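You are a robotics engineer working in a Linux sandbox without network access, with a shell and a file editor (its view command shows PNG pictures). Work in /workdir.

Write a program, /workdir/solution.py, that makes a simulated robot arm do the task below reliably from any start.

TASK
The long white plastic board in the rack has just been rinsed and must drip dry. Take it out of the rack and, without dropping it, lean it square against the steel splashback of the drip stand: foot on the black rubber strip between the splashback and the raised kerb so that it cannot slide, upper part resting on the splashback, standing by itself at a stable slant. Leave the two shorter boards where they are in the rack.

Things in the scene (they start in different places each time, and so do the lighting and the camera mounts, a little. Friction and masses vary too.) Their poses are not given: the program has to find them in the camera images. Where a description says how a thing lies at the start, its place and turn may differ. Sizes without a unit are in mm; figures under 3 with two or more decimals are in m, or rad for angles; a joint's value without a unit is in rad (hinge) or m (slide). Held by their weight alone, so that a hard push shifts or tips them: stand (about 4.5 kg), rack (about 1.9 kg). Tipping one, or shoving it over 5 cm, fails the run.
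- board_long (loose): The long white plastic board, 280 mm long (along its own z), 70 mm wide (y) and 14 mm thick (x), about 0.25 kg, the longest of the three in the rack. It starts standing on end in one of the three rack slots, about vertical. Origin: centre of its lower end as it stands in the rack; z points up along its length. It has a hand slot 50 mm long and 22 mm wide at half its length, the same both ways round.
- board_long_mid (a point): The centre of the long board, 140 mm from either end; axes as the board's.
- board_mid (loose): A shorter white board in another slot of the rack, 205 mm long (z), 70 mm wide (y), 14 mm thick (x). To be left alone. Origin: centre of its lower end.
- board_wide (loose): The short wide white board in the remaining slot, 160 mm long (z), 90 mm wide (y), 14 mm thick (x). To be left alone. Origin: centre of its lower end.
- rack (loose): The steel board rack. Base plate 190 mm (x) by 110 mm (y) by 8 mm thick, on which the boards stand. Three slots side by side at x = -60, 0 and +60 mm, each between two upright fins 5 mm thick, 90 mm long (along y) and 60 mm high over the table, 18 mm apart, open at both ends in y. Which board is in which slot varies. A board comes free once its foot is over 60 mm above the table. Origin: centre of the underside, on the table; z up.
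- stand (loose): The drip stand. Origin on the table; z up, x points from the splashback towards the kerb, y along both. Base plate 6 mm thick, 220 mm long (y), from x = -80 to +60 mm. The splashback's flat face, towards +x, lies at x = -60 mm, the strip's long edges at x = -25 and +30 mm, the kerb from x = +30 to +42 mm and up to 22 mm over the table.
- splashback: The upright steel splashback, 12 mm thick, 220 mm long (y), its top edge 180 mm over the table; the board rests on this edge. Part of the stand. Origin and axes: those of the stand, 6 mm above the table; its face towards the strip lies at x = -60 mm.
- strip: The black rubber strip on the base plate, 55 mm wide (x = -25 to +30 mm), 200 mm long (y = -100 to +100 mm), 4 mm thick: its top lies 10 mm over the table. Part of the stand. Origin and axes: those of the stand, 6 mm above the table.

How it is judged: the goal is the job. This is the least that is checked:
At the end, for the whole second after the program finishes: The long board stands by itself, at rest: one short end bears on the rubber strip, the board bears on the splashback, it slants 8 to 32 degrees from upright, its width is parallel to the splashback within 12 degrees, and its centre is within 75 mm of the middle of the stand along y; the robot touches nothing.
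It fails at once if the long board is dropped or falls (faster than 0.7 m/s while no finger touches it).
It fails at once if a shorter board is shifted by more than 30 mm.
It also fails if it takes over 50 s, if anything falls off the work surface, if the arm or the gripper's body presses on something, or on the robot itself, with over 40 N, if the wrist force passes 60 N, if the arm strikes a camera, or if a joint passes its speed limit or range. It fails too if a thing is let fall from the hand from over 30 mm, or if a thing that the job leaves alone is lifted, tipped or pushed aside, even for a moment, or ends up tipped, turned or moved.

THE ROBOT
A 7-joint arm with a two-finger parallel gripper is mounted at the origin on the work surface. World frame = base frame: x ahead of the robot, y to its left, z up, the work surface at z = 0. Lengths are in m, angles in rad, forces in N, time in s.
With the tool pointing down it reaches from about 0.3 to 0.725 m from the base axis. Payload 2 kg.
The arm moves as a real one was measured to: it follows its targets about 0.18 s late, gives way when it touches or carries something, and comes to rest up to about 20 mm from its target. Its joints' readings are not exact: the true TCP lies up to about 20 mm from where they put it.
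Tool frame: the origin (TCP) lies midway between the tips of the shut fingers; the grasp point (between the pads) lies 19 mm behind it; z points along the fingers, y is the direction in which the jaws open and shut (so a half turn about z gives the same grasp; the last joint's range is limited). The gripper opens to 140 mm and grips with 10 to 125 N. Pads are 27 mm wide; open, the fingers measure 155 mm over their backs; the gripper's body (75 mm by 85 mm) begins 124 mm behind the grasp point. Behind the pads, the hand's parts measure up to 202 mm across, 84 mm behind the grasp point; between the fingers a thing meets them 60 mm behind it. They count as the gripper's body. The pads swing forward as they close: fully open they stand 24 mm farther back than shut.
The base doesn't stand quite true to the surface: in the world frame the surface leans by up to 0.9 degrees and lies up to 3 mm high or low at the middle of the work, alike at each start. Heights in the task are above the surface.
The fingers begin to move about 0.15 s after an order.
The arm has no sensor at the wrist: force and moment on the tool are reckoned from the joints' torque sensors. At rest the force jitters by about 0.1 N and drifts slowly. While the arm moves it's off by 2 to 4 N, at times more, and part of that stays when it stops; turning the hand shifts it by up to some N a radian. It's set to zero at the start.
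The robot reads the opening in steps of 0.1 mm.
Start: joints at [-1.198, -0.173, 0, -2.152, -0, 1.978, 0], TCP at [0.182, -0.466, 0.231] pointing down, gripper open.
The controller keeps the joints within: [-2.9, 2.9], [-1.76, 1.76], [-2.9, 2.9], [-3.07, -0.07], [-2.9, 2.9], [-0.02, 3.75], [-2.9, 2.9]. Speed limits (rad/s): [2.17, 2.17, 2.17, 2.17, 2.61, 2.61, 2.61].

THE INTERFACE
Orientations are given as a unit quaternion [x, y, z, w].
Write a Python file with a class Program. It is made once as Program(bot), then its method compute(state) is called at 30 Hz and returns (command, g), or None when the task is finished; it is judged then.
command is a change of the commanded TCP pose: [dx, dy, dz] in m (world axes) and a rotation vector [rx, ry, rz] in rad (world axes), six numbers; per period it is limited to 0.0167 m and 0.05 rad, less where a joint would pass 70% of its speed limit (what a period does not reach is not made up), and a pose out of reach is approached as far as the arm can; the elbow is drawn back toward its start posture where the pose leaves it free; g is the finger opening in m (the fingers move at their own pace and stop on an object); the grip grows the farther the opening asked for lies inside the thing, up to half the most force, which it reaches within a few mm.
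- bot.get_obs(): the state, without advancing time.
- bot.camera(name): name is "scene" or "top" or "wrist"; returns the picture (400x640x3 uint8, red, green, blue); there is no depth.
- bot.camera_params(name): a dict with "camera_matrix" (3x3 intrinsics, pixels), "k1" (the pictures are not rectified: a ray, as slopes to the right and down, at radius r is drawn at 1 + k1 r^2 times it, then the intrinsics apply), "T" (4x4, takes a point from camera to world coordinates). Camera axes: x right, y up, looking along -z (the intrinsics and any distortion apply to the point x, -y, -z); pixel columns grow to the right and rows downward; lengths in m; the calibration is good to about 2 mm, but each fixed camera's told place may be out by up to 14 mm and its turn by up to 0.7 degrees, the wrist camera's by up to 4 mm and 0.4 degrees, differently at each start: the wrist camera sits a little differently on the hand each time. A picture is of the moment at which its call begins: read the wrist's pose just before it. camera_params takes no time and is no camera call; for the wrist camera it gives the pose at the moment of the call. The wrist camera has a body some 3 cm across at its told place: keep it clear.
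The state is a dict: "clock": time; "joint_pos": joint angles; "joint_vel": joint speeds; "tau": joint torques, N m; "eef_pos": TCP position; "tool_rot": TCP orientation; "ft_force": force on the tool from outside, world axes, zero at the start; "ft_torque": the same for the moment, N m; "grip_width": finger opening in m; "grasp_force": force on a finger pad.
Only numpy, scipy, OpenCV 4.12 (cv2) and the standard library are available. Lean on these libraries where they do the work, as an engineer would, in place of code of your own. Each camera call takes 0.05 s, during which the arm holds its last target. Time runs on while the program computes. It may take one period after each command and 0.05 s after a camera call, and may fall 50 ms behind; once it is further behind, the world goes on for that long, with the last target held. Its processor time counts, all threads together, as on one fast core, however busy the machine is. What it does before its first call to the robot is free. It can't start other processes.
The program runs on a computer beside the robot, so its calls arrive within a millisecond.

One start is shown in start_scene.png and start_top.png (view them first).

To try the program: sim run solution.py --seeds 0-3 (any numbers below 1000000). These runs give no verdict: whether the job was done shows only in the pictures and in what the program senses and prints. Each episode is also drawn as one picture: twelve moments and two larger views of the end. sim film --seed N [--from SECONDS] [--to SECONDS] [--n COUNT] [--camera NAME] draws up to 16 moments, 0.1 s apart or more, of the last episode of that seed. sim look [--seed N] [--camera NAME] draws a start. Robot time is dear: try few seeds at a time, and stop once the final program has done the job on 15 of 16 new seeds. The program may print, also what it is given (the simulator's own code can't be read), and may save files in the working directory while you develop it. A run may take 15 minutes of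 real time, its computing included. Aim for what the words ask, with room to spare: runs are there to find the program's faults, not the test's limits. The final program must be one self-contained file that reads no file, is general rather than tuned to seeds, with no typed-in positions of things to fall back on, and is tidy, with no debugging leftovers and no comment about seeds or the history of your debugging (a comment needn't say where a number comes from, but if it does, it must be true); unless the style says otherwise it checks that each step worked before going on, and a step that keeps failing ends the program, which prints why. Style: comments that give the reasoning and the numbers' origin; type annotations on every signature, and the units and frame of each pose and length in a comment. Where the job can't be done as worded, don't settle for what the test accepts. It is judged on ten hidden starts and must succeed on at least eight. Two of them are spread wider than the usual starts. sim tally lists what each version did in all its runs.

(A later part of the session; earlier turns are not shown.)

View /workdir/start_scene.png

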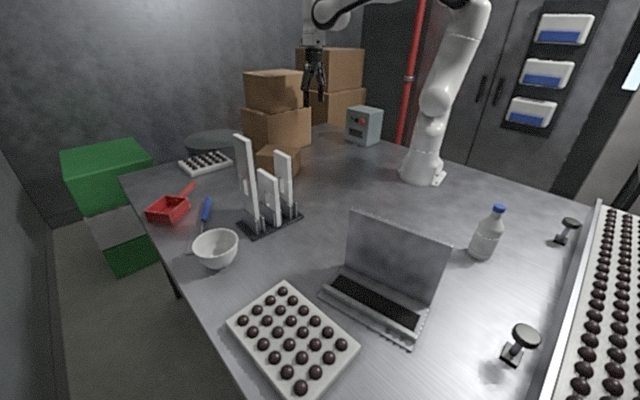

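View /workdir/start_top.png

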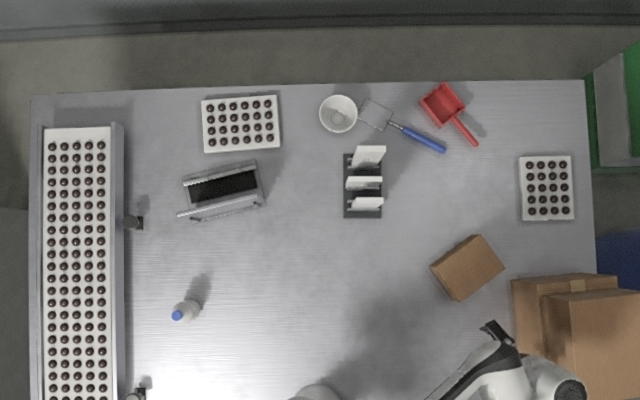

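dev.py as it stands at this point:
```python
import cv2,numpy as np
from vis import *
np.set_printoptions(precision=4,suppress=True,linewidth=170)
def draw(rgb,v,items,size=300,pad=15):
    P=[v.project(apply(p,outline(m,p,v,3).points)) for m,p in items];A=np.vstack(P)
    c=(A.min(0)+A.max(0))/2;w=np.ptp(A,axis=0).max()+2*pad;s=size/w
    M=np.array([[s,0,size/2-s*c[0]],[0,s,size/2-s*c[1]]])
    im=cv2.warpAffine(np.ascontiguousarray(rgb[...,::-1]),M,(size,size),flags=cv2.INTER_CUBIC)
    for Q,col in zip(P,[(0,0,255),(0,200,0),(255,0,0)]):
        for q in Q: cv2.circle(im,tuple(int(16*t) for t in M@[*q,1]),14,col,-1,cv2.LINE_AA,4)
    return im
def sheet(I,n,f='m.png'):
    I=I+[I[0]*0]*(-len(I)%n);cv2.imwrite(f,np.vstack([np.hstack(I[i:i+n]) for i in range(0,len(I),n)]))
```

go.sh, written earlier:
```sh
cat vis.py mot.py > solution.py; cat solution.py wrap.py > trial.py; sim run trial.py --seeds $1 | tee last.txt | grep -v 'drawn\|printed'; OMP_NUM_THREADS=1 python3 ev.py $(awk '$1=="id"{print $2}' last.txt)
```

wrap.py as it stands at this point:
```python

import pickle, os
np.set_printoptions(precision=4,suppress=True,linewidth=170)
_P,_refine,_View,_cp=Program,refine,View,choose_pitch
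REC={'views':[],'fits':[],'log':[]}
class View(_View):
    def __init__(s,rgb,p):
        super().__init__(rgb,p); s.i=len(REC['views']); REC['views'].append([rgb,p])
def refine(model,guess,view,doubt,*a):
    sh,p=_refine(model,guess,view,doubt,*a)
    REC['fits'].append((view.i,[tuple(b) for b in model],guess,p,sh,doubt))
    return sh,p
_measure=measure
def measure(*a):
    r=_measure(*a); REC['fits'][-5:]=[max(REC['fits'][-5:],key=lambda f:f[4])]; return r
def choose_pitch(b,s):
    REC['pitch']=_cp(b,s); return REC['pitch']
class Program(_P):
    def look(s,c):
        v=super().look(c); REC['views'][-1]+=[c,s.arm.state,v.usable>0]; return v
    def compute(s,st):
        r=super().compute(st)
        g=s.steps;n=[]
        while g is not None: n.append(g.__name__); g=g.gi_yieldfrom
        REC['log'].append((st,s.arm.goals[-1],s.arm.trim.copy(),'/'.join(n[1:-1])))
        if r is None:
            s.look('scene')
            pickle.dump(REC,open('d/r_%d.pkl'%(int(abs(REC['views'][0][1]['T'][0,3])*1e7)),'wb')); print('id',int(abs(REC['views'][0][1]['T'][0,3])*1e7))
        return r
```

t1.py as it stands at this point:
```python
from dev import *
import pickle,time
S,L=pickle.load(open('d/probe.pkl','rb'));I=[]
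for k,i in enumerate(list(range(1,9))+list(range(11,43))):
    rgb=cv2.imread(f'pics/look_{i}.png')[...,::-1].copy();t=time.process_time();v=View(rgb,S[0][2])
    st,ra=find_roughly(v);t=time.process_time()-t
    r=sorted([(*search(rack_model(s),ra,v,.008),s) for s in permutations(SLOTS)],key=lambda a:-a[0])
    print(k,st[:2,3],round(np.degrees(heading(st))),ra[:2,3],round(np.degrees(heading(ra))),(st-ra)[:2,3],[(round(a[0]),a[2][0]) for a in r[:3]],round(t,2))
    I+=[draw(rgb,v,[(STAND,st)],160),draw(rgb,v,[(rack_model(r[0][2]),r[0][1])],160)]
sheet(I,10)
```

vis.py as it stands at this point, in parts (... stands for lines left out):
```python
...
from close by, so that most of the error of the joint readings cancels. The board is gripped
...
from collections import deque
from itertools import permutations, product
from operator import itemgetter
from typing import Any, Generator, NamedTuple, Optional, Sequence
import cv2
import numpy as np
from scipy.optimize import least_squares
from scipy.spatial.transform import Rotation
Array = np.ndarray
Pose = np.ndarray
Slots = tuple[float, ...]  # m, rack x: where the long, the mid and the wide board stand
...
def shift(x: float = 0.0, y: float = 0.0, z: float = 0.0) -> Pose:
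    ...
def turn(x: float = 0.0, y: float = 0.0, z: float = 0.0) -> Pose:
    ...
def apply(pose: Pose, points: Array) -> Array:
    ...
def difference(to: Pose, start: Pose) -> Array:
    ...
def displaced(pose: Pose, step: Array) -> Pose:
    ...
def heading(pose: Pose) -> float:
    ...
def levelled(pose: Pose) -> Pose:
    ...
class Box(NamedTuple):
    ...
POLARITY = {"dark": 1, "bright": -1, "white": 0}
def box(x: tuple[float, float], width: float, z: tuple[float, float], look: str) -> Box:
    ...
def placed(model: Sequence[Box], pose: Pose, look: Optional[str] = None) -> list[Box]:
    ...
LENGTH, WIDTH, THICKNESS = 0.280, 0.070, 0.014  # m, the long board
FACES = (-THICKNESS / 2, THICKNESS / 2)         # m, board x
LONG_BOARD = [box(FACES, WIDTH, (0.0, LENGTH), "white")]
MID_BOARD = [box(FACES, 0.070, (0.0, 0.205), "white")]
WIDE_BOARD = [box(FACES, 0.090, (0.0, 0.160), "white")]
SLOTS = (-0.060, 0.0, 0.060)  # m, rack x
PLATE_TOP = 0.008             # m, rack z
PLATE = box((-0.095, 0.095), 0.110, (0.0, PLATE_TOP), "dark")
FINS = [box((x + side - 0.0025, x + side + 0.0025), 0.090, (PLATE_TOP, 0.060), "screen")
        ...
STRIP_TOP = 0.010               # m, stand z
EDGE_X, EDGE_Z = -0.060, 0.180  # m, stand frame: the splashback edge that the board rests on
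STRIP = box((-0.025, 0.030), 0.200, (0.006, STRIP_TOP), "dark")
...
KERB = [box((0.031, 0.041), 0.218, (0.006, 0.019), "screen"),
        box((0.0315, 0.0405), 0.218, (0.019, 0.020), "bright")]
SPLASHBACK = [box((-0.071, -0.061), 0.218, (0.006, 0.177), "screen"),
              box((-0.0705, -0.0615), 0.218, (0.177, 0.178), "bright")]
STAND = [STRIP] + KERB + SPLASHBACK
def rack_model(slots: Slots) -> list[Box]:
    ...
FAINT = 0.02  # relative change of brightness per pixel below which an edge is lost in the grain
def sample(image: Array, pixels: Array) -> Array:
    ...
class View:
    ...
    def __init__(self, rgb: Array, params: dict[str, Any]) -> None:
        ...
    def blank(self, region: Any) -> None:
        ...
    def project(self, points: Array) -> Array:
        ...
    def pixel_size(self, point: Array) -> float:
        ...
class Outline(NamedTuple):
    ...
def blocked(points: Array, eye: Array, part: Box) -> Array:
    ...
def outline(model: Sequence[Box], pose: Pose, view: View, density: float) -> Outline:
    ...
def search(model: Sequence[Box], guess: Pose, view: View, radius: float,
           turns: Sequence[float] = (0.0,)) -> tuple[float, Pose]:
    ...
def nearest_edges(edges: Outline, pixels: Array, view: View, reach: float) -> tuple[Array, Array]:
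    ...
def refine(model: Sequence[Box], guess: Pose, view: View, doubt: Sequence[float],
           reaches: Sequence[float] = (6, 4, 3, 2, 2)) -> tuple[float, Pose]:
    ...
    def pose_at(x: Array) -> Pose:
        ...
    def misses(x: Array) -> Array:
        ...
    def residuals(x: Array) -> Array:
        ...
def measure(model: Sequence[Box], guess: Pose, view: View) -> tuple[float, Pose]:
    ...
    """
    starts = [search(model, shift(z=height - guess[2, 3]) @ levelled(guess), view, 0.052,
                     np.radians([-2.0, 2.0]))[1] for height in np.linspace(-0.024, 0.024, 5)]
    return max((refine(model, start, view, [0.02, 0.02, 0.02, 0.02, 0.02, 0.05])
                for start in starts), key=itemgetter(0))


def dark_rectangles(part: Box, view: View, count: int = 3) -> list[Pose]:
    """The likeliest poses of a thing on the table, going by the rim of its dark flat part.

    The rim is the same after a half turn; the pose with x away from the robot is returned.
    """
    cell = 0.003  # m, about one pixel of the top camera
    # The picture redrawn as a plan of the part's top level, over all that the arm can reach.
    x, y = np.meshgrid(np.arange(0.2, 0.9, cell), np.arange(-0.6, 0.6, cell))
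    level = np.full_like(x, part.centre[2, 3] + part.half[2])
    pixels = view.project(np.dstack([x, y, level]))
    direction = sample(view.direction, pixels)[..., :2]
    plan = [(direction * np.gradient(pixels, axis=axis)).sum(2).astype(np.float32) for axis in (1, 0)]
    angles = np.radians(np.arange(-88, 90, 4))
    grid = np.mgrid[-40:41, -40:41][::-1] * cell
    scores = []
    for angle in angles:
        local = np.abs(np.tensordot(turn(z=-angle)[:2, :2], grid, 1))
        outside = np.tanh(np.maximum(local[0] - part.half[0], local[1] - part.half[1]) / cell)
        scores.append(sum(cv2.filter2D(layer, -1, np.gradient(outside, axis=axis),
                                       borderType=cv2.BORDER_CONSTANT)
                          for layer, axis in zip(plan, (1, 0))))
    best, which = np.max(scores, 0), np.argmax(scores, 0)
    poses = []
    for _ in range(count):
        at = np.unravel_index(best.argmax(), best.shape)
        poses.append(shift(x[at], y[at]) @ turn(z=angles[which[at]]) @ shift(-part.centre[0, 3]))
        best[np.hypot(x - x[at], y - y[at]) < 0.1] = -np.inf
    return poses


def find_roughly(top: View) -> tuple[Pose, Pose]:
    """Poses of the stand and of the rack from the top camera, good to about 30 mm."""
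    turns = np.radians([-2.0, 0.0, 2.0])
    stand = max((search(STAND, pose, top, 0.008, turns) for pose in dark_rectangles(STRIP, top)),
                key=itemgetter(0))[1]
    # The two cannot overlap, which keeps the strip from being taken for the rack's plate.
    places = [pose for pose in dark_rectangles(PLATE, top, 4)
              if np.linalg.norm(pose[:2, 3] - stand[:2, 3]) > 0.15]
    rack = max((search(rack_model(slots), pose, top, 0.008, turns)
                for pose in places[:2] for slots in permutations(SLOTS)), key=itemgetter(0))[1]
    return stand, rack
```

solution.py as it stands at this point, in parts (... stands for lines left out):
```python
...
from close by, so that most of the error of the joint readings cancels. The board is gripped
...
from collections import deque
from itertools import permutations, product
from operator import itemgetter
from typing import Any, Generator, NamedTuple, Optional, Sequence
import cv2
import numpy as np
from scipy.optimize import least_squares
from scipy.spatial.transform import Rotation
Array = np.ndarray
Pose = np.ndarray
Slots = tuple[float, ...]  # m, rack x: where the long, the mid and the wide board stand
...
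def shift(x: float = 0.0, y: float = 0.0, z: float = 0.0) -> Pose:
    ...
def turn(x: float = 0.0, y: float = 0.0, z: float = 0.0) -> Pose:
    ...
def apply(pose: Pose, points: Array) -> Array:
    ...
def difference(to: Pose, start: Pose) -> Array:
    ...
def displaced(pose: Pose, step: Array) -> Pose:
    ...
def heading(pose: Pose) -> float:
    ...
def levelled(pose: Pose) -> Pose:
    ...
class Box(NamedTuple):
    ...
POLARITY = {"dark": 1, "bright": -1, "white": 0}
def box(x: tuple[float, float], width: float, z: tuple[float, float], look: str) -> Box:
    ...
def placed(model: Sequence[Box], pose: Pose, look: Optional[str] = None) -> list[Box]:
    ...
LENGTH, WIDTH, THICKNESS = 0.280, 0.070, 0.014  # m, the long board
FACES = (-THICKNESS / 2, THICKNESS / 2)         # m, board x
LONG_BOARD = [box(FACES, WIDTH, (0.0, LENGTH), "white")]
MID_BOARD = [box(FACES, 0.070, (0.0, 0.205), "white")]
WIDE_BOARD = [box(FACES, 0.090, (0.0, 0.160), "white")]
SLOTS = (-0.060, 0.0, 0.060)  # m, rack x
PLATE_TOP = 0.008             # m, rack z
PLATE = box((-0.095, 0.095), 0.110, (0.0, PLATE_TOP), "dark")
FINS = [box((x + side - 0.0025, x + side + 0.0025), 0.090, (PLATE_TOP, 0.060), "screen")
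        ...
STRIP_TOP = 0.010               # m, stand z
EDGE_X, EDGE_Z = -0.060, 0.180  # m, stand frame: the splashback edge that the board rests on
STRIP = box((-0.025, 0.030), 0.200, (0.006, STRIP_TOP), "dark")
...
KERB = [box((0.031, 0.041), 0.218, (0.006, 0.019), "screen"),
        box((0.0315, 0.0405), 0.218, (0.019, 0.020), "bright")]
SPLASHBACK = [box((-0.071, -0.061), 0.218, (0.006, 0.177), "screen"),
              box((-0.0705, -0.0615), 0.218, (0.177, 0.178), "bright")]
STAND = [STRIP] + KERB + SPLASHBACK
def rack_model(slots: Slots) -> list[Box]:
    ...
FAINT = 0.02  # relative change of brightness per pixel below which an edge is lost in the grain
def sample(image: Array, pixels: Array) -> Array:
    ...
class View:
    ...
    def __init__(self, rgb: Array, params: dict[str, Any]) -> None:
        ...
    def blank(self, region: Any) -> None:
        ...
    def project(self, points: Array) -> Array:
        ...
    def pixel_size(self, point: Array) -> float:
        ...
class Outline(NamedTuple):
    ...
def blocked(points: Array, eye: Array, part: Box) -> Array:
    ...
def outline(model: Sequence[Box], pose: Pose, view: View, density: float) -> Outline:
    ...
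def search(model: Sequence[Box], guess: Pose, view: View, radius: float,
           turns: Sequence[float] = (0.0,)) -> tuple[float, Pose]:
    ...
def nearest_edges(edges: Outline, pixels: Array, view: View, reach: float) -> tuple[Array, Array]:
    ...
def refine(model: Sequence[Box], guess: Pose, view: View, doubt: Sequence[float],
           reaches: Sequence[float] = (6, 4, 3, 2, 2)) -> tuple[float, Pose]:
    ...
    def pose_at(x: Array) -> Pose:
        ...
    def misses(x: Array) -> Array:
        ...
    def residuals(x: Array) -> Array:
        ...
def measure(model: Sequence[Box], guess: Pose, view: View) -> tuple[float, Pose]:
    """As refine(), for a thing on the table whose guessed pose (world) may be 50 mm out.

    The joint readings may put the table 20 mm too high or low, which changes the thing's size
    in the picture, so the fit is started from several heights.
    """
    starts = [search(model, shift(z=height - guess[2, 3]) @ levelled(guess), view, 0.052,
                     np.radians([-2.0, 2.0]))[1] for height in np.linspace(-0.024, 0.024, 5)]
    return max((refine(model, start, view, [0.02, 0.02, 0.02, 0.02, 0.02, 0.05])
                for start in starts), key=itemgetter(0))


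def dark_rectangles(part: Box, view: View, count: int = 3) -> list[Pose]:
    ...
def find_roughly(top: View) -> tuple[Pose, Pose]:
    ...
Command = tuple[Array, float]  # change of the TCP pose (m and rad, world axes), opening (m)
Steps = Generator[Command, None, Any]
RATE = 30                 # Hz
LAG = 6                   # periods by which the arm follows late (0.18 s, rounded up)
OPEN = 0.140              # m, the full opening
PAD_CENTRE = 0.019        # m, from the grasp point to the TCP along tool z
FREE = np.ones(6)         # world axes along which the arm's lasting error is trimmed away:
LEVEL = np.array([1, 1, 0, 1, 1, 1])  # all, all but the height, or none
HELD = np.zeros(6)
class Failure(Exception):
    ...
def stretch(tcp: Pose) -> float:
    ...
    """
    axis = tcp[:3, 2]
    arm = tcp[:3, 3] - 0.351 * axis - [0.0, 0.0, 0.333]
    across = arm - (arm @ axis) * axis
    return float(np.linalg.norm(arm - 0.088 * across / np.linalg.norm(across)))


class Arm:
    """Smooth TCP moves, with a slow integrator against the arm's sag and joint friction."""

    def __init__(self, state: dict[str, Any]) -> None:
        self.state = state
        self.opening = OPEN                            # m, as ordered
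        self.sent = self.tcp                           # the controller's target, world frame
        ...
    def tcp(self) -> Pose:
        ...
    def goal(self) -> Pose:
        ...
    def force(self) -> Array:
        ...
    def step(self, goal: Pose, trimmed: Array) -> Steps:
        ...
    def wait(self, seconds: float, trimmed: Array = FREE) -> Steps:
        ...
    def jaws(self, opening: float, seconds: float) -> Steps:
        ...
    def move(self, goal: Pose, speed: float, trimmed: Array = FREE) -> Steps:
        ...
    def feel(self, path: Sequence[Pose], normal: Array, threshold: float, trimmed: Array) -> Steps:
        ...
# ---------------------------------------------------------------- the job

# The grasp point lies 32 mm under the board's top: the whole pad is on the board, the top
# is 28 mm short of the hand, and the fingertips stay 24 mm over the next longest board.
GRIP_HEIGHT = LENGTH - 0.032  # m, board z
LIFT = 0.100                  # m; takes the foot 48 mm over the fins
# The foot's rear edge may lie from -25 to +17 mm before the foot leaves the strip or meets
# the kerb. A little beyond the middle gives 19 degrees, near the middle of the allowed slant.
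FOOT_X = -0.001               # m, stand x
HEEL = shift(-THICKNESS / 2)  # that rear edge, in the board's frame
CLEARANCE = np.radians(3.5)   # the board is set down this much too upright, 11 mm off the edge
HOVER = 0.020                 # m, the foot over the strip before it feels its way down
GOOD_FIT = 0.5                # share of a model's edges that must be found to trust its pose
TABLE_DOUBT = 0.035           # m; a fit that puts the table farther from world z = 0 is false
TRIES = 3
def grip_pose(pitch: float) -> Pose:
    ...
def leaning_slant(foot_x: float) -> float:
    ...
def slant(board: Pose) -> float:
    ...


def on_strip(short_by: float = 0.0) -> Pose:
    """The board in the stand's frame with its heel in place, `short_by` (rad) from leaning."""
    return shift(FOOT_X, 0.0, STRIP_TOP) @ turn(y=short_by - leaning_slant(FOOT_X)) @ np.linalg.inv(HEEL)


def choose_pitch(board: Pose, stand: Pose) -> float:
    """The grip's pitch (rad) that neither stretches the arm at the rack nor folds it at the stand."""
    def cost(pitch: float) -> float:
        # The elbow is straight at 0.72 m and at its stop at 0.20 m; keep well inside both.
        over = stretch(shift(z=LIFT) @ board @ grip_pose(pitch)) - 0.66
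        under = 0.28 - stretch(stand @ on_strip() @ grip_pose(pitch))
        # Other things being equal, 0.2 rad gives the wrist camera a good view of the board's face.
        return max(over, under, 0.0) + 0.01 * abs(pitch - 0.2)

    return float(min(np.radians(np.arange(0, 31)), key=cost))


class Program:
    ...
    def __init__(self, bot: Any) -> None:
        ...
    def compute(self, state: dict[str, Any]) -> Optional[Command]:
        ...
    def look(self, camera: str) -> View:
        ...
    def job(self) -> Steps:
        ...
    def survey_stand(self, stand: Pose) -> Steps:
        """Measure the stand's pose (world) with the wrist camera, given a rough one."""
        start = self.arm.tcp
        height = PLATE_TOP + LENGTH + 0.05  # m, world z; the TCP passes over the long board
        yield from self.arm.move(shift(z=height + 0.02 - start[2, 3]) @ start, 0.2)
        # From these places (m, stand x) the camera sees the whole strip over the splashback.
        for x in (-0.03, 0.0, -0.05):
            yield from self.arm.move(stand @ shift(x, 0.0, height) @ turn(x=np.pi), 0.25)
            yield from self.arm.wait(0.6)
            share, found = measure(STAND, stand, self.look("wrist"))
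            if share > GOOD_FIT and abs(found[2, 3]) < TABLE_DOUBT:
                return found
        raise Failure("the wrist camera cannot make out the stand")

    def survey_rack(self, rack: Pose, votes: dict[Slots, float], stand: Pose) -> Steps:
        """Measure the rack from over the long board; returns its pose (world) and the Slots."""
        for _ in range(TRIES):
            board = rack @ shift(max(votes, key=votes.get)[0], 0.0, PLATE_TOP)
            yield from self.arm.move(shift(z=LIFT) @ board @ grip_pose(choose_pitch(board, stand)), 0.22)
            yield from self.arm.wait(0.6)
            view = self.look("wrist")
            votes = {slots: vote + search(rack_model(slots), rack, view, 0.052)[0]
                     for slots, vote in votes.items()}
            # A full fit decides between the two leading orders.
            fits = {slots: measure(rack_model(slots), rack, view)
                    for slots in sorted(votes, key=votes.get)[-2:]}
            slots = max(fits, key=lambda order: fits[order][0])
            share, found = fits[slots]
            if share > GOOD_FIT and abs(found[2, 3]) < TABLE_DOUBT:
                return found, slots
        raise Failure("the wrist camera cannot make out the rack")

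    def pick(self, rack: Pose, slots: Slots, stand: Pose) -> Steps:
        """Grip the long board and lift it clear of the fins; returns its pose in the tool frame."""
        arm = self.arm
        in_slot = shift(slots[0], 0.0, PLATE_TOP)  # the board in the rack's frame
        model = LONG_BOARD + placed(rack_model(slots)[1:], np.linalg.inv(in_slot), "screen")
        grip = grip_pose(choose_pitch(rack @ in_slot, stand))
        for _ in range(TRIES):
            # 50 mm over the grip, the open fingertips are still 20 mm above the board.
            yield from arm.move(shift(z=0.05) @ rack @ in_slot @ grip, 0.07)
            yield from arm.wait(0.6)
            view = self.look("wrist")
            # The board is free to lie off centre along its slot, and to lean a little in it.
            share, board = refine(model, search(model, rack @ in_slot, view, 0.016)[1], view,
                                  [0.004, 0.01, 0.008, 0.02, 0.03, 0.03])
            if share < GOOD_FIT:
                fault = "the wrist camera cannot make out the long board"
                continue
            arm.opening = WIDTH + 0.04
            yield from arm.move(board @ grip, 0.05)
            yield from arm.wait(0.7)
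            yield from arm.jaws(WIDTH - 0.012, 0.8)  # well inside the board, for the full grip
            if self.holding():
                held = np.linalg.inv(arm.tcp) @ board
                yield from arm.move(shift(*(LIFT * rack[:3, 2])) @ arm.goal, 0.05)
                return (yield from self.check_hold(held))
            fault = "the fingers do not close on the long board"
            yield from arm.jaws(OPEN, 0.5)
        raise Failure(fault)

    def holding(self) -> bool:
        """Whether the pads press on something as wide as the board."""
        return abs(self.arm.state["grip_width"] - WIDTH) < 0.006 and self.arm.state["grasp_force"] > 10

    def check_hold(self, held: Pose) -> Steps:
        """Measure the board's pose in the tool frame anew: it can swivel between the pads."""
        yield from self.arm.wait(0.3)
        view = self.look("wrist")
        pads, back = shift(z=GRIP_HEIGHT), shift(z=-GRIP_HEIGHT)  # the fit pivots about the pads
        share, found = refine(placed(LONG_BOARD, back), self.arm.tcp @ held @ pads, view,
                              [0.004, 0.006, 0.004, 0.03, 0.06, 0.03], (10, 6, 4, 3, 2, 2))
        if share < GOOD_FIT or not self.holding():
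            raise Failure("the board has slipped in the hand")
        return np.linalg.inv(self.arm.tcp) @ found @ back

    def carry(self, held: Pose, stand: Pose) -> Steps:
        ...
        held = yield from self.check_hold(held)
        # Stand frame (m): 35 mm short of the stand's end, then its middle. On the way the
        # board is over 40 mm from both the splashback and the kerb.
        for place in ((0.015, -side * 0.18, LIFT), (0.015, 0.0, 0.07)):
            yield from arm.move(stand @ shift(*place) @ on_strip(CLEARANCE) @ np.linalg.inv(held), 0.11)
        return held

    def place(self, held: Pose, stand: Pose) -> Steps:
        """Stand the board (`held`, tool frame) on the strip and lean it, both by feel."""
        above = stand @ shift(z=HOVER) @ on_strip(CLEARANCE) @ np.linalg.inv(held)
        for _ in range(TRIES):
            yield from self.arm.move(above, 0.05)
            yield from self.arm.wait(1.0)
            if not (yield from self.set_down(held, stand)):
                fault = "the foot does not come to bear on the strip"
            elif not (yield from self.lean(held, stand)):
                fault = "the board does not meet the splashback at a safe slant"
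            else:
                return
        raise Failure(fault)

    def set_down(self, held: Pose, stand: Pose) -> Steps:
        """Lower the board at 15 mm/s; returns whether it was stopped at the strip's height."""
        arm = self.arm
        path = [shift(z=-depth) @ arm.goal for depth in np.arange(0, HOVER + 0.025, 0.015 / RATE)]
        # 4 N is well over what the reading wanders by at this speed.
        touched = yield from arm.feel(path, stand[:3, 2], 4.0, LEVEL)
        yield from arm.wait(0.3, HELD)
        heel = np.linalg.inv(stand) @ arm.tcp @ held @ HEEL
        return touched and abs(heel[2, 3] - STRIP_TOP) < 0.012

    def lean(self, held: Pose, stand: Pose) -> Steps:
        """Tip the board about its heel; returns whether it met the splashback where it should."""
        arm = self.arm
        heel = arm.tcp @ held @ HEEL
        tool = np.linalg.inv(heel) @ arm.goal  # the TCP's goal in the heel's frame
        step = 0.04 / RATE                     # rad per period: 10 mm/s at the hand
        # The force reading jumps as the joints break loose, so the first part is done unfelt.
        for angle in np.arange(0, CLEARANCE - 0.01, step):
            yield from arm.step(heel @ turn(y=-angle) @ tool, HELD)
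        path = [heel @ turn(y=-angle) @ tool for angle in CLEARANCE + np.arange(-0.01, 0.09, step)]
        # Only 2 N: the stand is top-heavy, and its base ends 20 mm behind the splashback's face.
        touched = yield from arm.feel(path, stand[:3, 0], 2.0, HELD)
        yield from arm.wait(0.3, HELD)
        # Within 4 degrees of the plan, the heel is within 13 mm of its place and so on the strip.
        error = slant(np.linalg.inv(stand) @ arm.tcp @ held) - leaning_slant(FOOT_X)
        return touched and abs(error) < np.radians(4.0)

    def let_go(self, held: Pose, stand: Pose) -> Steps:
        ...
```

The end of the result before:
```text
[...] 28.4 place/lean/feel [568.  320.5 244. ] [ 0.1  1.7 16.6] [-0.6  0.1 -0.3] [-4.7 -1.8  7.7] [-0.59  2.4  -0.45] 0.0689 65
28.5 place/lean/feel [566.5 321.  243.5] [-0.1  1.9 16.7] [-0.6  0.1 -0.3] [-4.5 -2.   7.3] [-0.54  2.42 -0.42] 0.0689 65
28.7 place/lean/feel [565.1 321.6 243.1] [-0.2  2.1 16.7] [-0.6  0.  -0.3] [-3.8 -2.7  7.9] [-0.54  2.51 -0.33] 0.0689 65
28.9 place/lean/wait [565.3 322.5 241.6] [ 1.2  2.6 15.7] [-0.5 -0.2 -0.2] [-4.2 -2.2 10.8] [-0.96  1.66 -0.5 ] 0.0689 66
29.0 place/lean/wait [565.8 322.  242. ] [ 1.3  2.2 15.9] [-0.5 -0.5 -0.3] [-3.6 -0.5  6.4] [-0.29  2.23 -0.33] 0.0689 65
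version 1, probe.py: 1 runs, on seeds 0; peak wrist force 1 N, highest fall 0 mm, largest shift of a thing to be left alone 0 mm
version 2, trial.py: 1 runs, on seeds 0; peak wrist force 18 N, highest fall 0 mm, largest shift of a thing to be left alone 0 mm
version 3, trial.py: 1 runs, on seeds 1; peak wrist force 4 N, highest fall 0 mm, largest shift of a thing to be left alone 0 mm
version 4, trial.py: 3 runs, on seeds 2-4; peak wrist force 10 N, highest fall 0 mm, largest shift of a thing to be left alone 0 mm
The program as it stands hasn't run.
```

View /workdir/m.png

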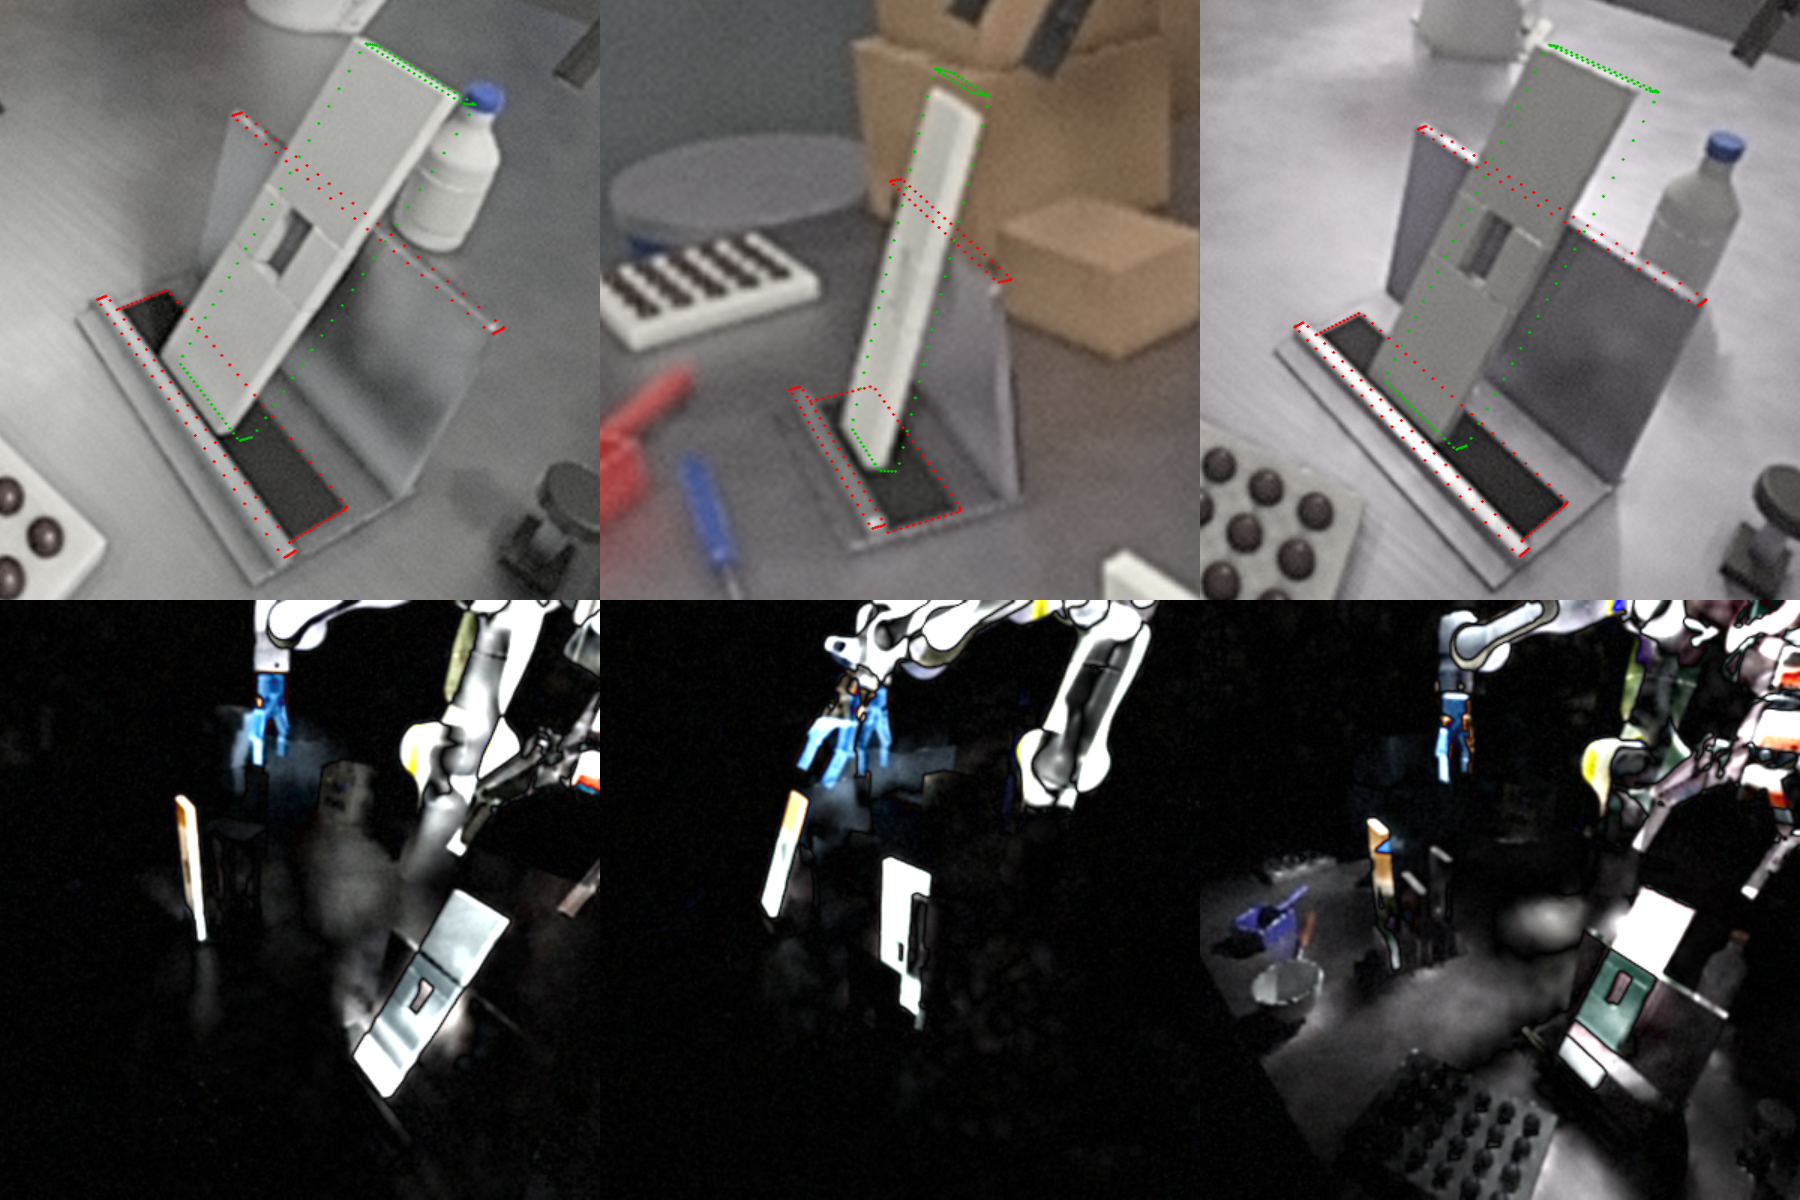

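```bash
cd /workdir; python3 - <<'E'
def rep(s,a,b):
    assert a in s,a
    return s.replace(a,b)
def between(s,a,b,t): return s[:s.index(a)]+t+s[s.index(b):]
s=open('vis.py').read()
s=rep(s,"[0.02, 0.02, 0.02, 0.02, 0.02, 0.05]","[0.02, 0.02, 0.02, 0.012, 0.02, 0.05]")
open('vis.py','w').write(s)
s=open('mot.py').read()
s=rep(s,'''class Arm:''','''def within_reach(tcp: Pose) -> Pose:
    """The TCP pose (world), drawn towards the base as far as needed to keep the elbow bent."""
    while stretch(tcp) > 0.68:  # m; the elbow is straight at 0.72
        tcp = shift(*(-0.005 * tcp[:2, 3])) @ tcp
    return tcp


class Arm:''')
s=rep(s,'''# the kerb. A little beyond the middle gives 19 degrees, near the middle of the allowed slant.
FOOT_X = -0.001''','''# the kerb. The middle of that gives 18 degrees, near the middle of the allowed slant too.
FOOT_X = -0.004''')
s=between(s,'def choose_pitch','class Program','''def route(board: Pose, stand: Pose) -> list[Pose]:
    """The board's poses (world) on its way from just over its slot to over the strip.

    Lifting it over the other boards would be out of reach at the far slot. So it leaves the
    rack along its slot, and enters the stand from the side, in front of the splashback.
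    """
    side = np.sign(stand[1, 3] - board[1, 3])
    # 110 mm along the slot puts its trailing edge 30 mm past the wide board; 180 mm from the
    # stand's middle, its leading edge is 35 mm short of the stand. From there on it keeps
    # about 40 mm from the splashback and more from the kerb.
    return [board @ shift(y=side * 0.11),
            stand @ shift(0.015, -side * 0.18, LIFT) @ on_strip(CLEARANCE),
            stand @ shift(0.015, 0.0, 0.07) @ on_strip(CLEARANCE)]


def choose_pitch(board: Pose, stand: Pose) -> float:
    """The grip's pitch (rad) that neither stretches nor folds the arm too far on the way,
    given the poses (world) of the board in its slot and of the stand."""
    lifted = shift(z=LIFT) @ board
    way = [lifted, *route(lifted, stand), stand @ on_strip()]

    def cost(pitch: float) -> float:
        # The elbow is straight at 0.72 m and at its stop at 0.20 m; keep well inside both.
        # Other things being equal, 0.2 rad gives the wrist camera a good view of the board.
        grip = grip_pose(pitch)
        stretches = [stretch(pose @ grip) for pose in way]
        return max(max(stretches) - 0.66, 0.28 - min(stretches), 0.0) + 0.01 * abs(pitch - 0.2)

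    return float(min(np.radians(np.arange(-4, 31)), key=cost))


''')
s=rep(s,"self.arm.move(stand @ shift(x, 0.0, height) @ turn(x=np.pi), 0.25)","self.arm.move(within_reach(stand @ shift(x, 0.0, height) @ turn(x=np.pi)), 0.25)")
s=rep(s,'''        for _ in range(TRIES):
            board = rack @ shift(max(votes, key=votes.get)[0], 0.0, PLATE_TOP)
            yield from self.arm.move(shift(z=LIFT) @ board @ grip_pose(choose_pitch(board, stand)), 0.22)
''','''        for aside in (0.0, 0.04, -0.04):  # m, rack y: a new try needs a new view
            board = rack @ shift(max(votes, key=votes.get)[0], aside, PLATE_TOP)
            grip = grip_pose(choose_pitch(board, stand))
            yield from self.arm.move(shift(z=LIFT) @ board @ grip, 0.22)
''')
s=rep(s,'''        for _ in range(TRIES):
            # 50 mm over the grip, the open fingertips are still 20 mm above the board.
            yield from arm.move(shift(z=0.05) @''','''        # 50 mm over the grip, the open fingertips are still 20 mm above the board.
        for height in (0.05, 0.08, 0.10):
            yield from arm.move(shift(z=height) @''')
s=rep(s,'''                return (yield from self.check_hold(held))
''','''                if not self.holding():
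                    raise Failure("the long board did not come out of the rack")
                return held
''')
s=rep(s,"shift(*(LIFT * rack[:3, 2]))","shift(*(LIFT * board[:3, 2]))")
s=between(s,'    def check_hold','    def place(','''    def measure_hold(self, held: Pose) -> Pose:
        """The board's pose in the tool frame, measured anew: the fins may have swivelled it."""
        view = self.look("wrist")
        pads, back = shift(z=GRIP_HEIGHT), shift(z=-GRIP_HEIGHT)  # it swivels about the pads
        share, found = max((refine(placed(LONG_BOARD, back), self.arm.tcp @ held @ pads @ turn(y=angle),
                                   view, [0.004, 0.006, 0.004, 0.03, 0.03, 0.03])
                            for angle in (0.0, -0.03, 0.03)), key=itemgetter(0))
        # Shade can make the board as grey as the table; then the measurement in the rack stands.
        return np.linalg.inv(self.arm.tcp) @ found @ back if share > GOOD_FIT else held

    def carry(self, held: Pose, stand: Pose) -> Steps:
        """Bring the board (`held`, tool frame) over the strip; returns `held` measured anew."""
        arm = self.arm
        beside_rack, *onwards = route(arm.goal @ held, stand)
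        yield from arm.move(beside_rack @ np.linalg.inv(held), 0.09)
        yield from arm.wait(0.3)
        held = self.measure_hold(held)
        for board in onwards:
            yield from arm.move(board @ np.linalg.inv(held), 0.11)
        if not self.holding():
            raise Failure("the board has slipped from the hand")
        return held

''')
s=rep(s,'''LEVEL)
        yield from arm.wait(0.3, HELD)
''','''LEVEL)
        # Ease off to 3 mm of spring, about 2 N, or the slanting board would skate to the kerb.
        yield from arm.move(shift(z=(arm.tcp - arm.goal)[2, 3] - 0.003) @ arm.goal, 0.03, HELD)
        yield from arm.wait(0.2, HELD)
''')
open('mot.py','w').write(s)
s=open('wrap.py').read()
s=rep(s,"    def look(s,c):",'''    def measure_hold(s,h):
        r=super().measure_hold(h); REC['fits'][-3:]=[max(REC['fits'][-3:],key=lambda f:f[4])]; print('swivel',np.degrees(difference(r,h)[3:]).round(1)); return r
    def look(s,c):''')
open('wrap.py','w').write(s)
E
cat vis.py mot.py > solution.py
cat > mc.py <<'E'
from solution import *
rng=np.random.default_rng(0);U=lambda a:rng.uniform(-a,a)
pts=np.array(list(product((-.007,.007),np.linspace(-.035,.035,5),np.linspace(0,.28,20))))
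def dist(P,model): return min(np.linalg.norm(np.maximum(abs(apply(np.linalg.inv(b.centre),P))-b.half,0),axis=1).min() for b in model)
for w in (1,1.5):
  o=[]
  for _ in range(300):
    x=.555+U(.085*w);y=U(.09*w);sd=rng.choice([-1,1])
    st=shift(x+U(.03*w),y+sd*.21+U(.03*w))@turn(z=U(.3*w));ra=shift(x+U(.03*w),y-sd*.21+U(.03*w))@turn(z=U(.3*w));sl=tuple(rng.permutation(SLOTS))
    b=ra@shift(sl[0],0,.008);p=choose_pitch(b,st);l=shift(z=LIFT)@b;W=[l,*route(l,st)];S=[stretch(a@grip_pose(p)) for a in W+[st@on_strip()]]
    P=np.vstack([apply(displaced(a,t*difference(c,a)),pts) for a,c in zip(W,W[1:]) for t in np.linspace(0,1,12)])
    o.append([np.degrees(p),min(S),max(S),dist(P,placed(rack_model(sl)[1:],ra)),dist(P,placed(STAND,st))])
  print(w,'pitch minstretch maxstretch clear_rack clear_stand\n',np.percentile(o,[0,2,50,98,100],axis=0).round(3))
E
OMP_NUM_THREADS=1 python3 mc.py
for s in $(seq 40 99); do sim look --seed $s --camera top; done | tail -1
cat > t5.py <<'E'
from dev import *
import pickle
S,L=pickle.load(open('d/probe.pkl','rb'));o=[]
for k,i in enumerate(list(range(1,9))+list(range(11,103))):
    rgb=cv2.imread(f'pics/look_{i}.png')[...,::-1].copy();v=View(rgb,S[0][2]);st,ra=find_roughly(v)
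    sc,p,s=max([(*search(rack_model(s),ra,v,.008),s) for s in permutations(SLOTS)],key=lambda a:a[0])
    o.append([k,np.hypot(*st[:2,3]),np.hypot(*(ra@shift(s[0]))[:2,3]),abs((st-ra)[1,3]),(st-ra)[0,3],np.degrees(heading(st)),np.degrees(heading(ra)),sc,search(STAND,st,v,.004)[0]])
o=np.array(o)
for j,n in enumerate('r_stand r_board sep dx yaw_s yaw_r sc_r sc_s'.split(),1):
    a=o[np.argsort(o[:,j])];print(n,[(int(r[0]),round(float(r[j]),3)) for r in np.r_[a[:3],a[-3:]]])
E
OMP_NUM_THREADS=1 python3 t5.py
```

```text
1 pitch minstretch maxstretch clear_rack clear_stand
 [[ 3.     0.28   0.432  0.044  0.045]
 [ 6.     0.281  0.453  0.046  0.045]
 [11.     0.351  0.559  0.046  0.045]
 [16.     0.432  0.659  0.046  0.045]
 [19.     0.46   0.659  0.046  0.045]]
1.5 pitch minstretch maxstretch clear_rack clear_stand
 [[-1.     0.274  0.428  0.037  0.037]
 [ 1.     0.28   0.454  0.045  0.045]
 [11.     0.354  0.578  0.046  0.045]
 [23.     0.478  0.66   0.046  0.045]
 [26.     0.508  0.662  0.046  0.045]]
picture: /workdir/pics/look_102.png
r_stand [(28, 0.457), (62, 0.465), (1, 0.47), (38, 0.812), (18, 0.813), (53, 0.844)]
r_board [(31, 0.411), (19, 0.427), (92, 0.43), (55, 0.72), (90, 0.725), (93, 0.734)]
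sep [(53, 0.095), (18, 0.115), (63, 0.35), (38, 0.475), (92, 0.484), (22, 0.487)]
dx [(65, -0.068), (85, -0.056), (58, -0.05), (53, 0.22), (11, 0.291), (38, 0.303)]
yaw_s [(52, -18.0), (92, -18.0), (70, -18.0), (49, 18.0), (60, 18.0), (96, 18.0)]
yaw_r [(11, -18.0), (94, -18.0), (52, -16.0), (53, 16.0), (60, 18.0), (99, 18.0)]
sc_r [(88, 60.025), (90, 62.807), (36, 63.66), (18, 110.56), (81, 110.813), (26, 112.474)]
sc_s [(98, 45.555), (18, 47.648), (42, 49.941), (4, 67.1), (70, 67.164), (85, 68.634)]
```

```bash
cd /workdir; cat > t6.py <<'E'
import pickle
src=open('vis.py').read().replace("poses.append(shift(x[at], y[at]) @ turn(z=angles[which[at]]) @ shift(-part.centre[0, 3]))","poses.append((best[at],shift(x[at], y[at]) @ turn(z=angles[which[at]]) @ shift(-part.centre[0, 3])))")
exec(src)
S,L=pickle.load(open('d/probe.pkl','rb'));A=[];B=[]
for k,i in enumerate(list(range(1,9))+list(range(11,103))):
    v=View(cv2.imread(f'pics/look_{i}.png')[...,::-1].copy(),S[0][2])
    c=dark_rectangles(STRIP,v);st=c[0][1]
    A.append((k,[(round(s),round(search(STAND,p,v,.008)[0]),p[:2,3].round(2).tolist()) for s,p in c]))
    B.append((k,[(round(s),round(max(search(rack_model(o),p,v,.008)[0] for o in permutations(SLOTS))),p[:2,3].round(2).tolist()) for s,p in dark_rectangles(PLATE,v,4) if np.linalg.norm((p-st)[:2,3])>.15][:2]))
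for X in (A,B):
    for a in sorted(X,key=lambda a:a[1][0][0]/a[1][1][0])[:5]: print(a)
    print()
    for a in sorted(X,key=lambda a:a[1][0][1]/max(b[1] for b in a[1][1:]))[:5]: print(a)
    print('--')
E
OMP_NUM_THREADS=1 python3 t6.py
```

```text
(96, [(307, 58, [0.46, 0.16]), (263, 10, [0.73, 0.54]), (240, 5, [0.42, 0.53])])
(44, [(298, 49, [0.61, 0.22]), (249, 50, [0.82, 0.22]), (239, 22, [0.33, 0.53])])
(17, [(293, 60, [0.59, 0.24]), (244, 10, [0.77, 0.55]), (242, 54, [0.78, 0.18])])
(77, [(308, 56, [0.62, -0.28]), (256, 17, [0.73, 0.55]), (243, 30, [0.34, 0.55])])
(12, [(307, 52, [0.59, -0.12]), (255, 41, [0.83, 0.21]), (215, 28, [0.51, -0.04])])

(38, [(304, 50, [0.54, 0.1]), (247, 54, [0.79, 0.17]), (198, 17, [0.47, 0.56])])
(11, [(319, 49, [0.51, 0.13]), (239, 52, [0.79, 0.14]), (205, 13, [0.75, 0.55])])
(53, [(312, 50, [0.58, -0.3]), (243, 52, [0.82, 0.2]), (198, 13, [0.64, 0.55])])
(75, [(302, 51, [0.5, 0.14]), (248, 53, [0.79, 0.18]), (215, 25, [0.42, -0.3])])
(18, [(323, 45, [0.53, -0.1]), (234, 46, [0.79, 0.2]), (225, 23, [0.31, 0.57])])
--
(49, [(247, 28, [0.79, 0.2]), (246, 90, [0.55, -0.32])])
(60, [(232, 85, [0.49, 0.12]), (229, 35, [0.25, -0.37])])
(19, [(231, 92, [0.46, 0.16]), (220, 26, [0.81, 0.26])])
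(87, [(268, 74, [0.59, 0.14]), (250, 12, [0.84, 0.17])])
(82, [(269, 74, [0.64, 0.12]), (250, 31, [0.82, 0.24])])

(49, [(247, 28, [0.79, 0.2]), (246, 90, [0.55, -0.32])])
(88, [(280, 61, [0.58, 0.13]), (230, 38, [0.78, 0.2])])
(36, [(334, 61, [0.61, -0.25]), (255, 35, [0.5, -0.25])])
(9, [(318, 70, [0.57, 0.3]), (186, 37, [0.83, 0.14])])
(25, [(324, 72, [0.59, -0.18]), (234, 37, [0.8, 0.27])])
--
```

```bash
cd /workdir; python3 - <<'E'
s=open('vis.py').read()
s=s.replace("view: View, count: int = 3)","view: View, count: int)")
s=s[:s.index('def find_roughly')]+'''def plainness(part: Box, pose: Pose, view: View) -> float:
    """How free of edges (0 to 1) the middle of a part's top is, with its thing at `pose`."""
    ticks = np.linspace(-0.6, 0.6, 15)
    points = apply(pose @ part.centre, np.array(list(product(ticks, ticks, [1.0]))) * part.half)
    return 1.0 - float((sample(view.direction, view.project(points)[None])[0, :, :2] ** 2).sum(1).mean())


def find_roughly(top: View) -> tuple[Pose, Pose]:
    """Poses (world) of the stand and of the rack from the top camera, good to about 30 mm."""
    turns = np.radians([-2.0, 0.0, 2.0])
    # Rows of sweets on a tray have long parallel edges too, but only the strip is plain inside.
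    stand = max((search(STAND, pose, top, 0.008, turns) for pose in dark_rectangles(STRIP, top, 4)),
                key=lambda match: match[0] * plainness(STRIP, match[1], top))[1]
    # The two cannot overlap, which keeps the strip from being taken for the rack's plate.
    places = [pose for pose in dark_rectangles(PLATE, top, 6)
              if np.linalg.norm(pose[:2, 3] - stand[:2, 3]) > 0.15]
    rack = max((search(rack_model(slots), pose, top, 0.008, turns)
                for pose in places[:3] for slots in permutations(SLOTS)), key=itemgetter(0))[1]
    return stand, rack
'''
open('vis.py','w').write(s)
s=open('t5.py').read()
s=s.replace("search(STAND,st,v,.004)[0]]","(lambda a:a[-1]/a[-2])(sorted(m[0]*plainness(STRIP,m[1],v) for m in [search(STAND,p,v,.008) for p in dark_rectangles(STRIP,v,4)]))]").replace('sc_s','margin_s')
open('t5.py','w').write(s)
E
OMP_NUM_THREADS=1 python3 t5.py; bash go.sh 28,93,13
```

View /workdir/m.png

```text
r_stand [(28, 0.457), (62, 0.465), (1, 0.47), (3, 0.715), (59, 0.726), (82, 0.74)]
r_board [(31, 0.411), (19, 0.427), (92, 0.43), (55, 0.72), (90, 0.725), (93, 0.734)]
sep [(63, 0.35), (59, 0.36), (12, 0.36), (44, 0.474), (92, 0.484), (22, 0.487)]
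dx [(65, -0.068), (85, -0.056), (58, -0.05), (36, 0.052), (8, 0.058), (75, 0.071)]
yaw_s [(52, -18.0), (92, -18.0), (70, -18.0), (49, 18.0), (60, 18.0), (96, 18.0)]
yaw_r [(11, -18.0), (94, -18.0), (52, -16.0), (53, 16.0), (60, 18.0), (99, 18.0)]
sc_r [(88, 60.025), (90, 62.807), (36, 63.66), (18, 110.56), (81, 110.813), (26, 112.474)]
margin_s [(14, 1.739), (18, 1.76), (7, 1.876), (4, 5.725), (93, 6.134), (90, 6.622)]
seed 28: ran (30.66 s, 2.16 s of it while the program computed)
  peaks (forces smoothed over 0.04 s; joint_speed as a share of its limit): {'wrist_N': 3.51, 'joint_speed': 0.34}
    swivel [ 0.4 -0.1  0.2]
    Done: the board leans at 20 degrees.
    id 4557636
seed 93: ran (30.57 s, 2.23 s of it while the program computed)
  peaks (forces smoothed over 0.04 s; joint_speed as a share of its limit): {'wrist_N': 4.53, 'joint_speed': 0.46}
    swivel [ 0.4  0.2 -0.2]
    Done: the board leans at 19 degrees.
    id 4775453
seed 13: ran (31.21 s, 2.14 s of it while the program computed)
  peaks (forces smoothed over 0.04 s; joint_speed as a share of its limit): {'wrist_N': 3.54, 'joint_speed': 0.34}
    swivel [-0.   0.5 -1.1]
    Done: the board leans at 21 degrees.
    id 4939078
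3 run
4557636 pitch 0 r 0.47 shares [0.79, 0.51, 0.78, 0.88, 0.78, 0.92] z 9 down 18.8 lean 14.1 42 | scene heel [ -1. -11.] slant 19.4 yaw -0.0 q4 -2.87 -1.86
4775453 pitch 12 r 0.73 shares [0.76, 0.53, 0.81, 0.84, 0.95, 0.9] z 2 down 20.6 lean 10.2 24 | scene heel [  2. -13.] slant 19.2 yaw 0.6 q4 -2.33 -1.09
4939078 pitch 11 r 0.65 shares [0.8, 0.55, 0.75, 0.62, 0.9, 0.91] z 7 down 18.4 lean 17.4 49 | scene heel [  9. -11.] slant 22.0 yaw 0.4 q4 -2.58 -1.32
```

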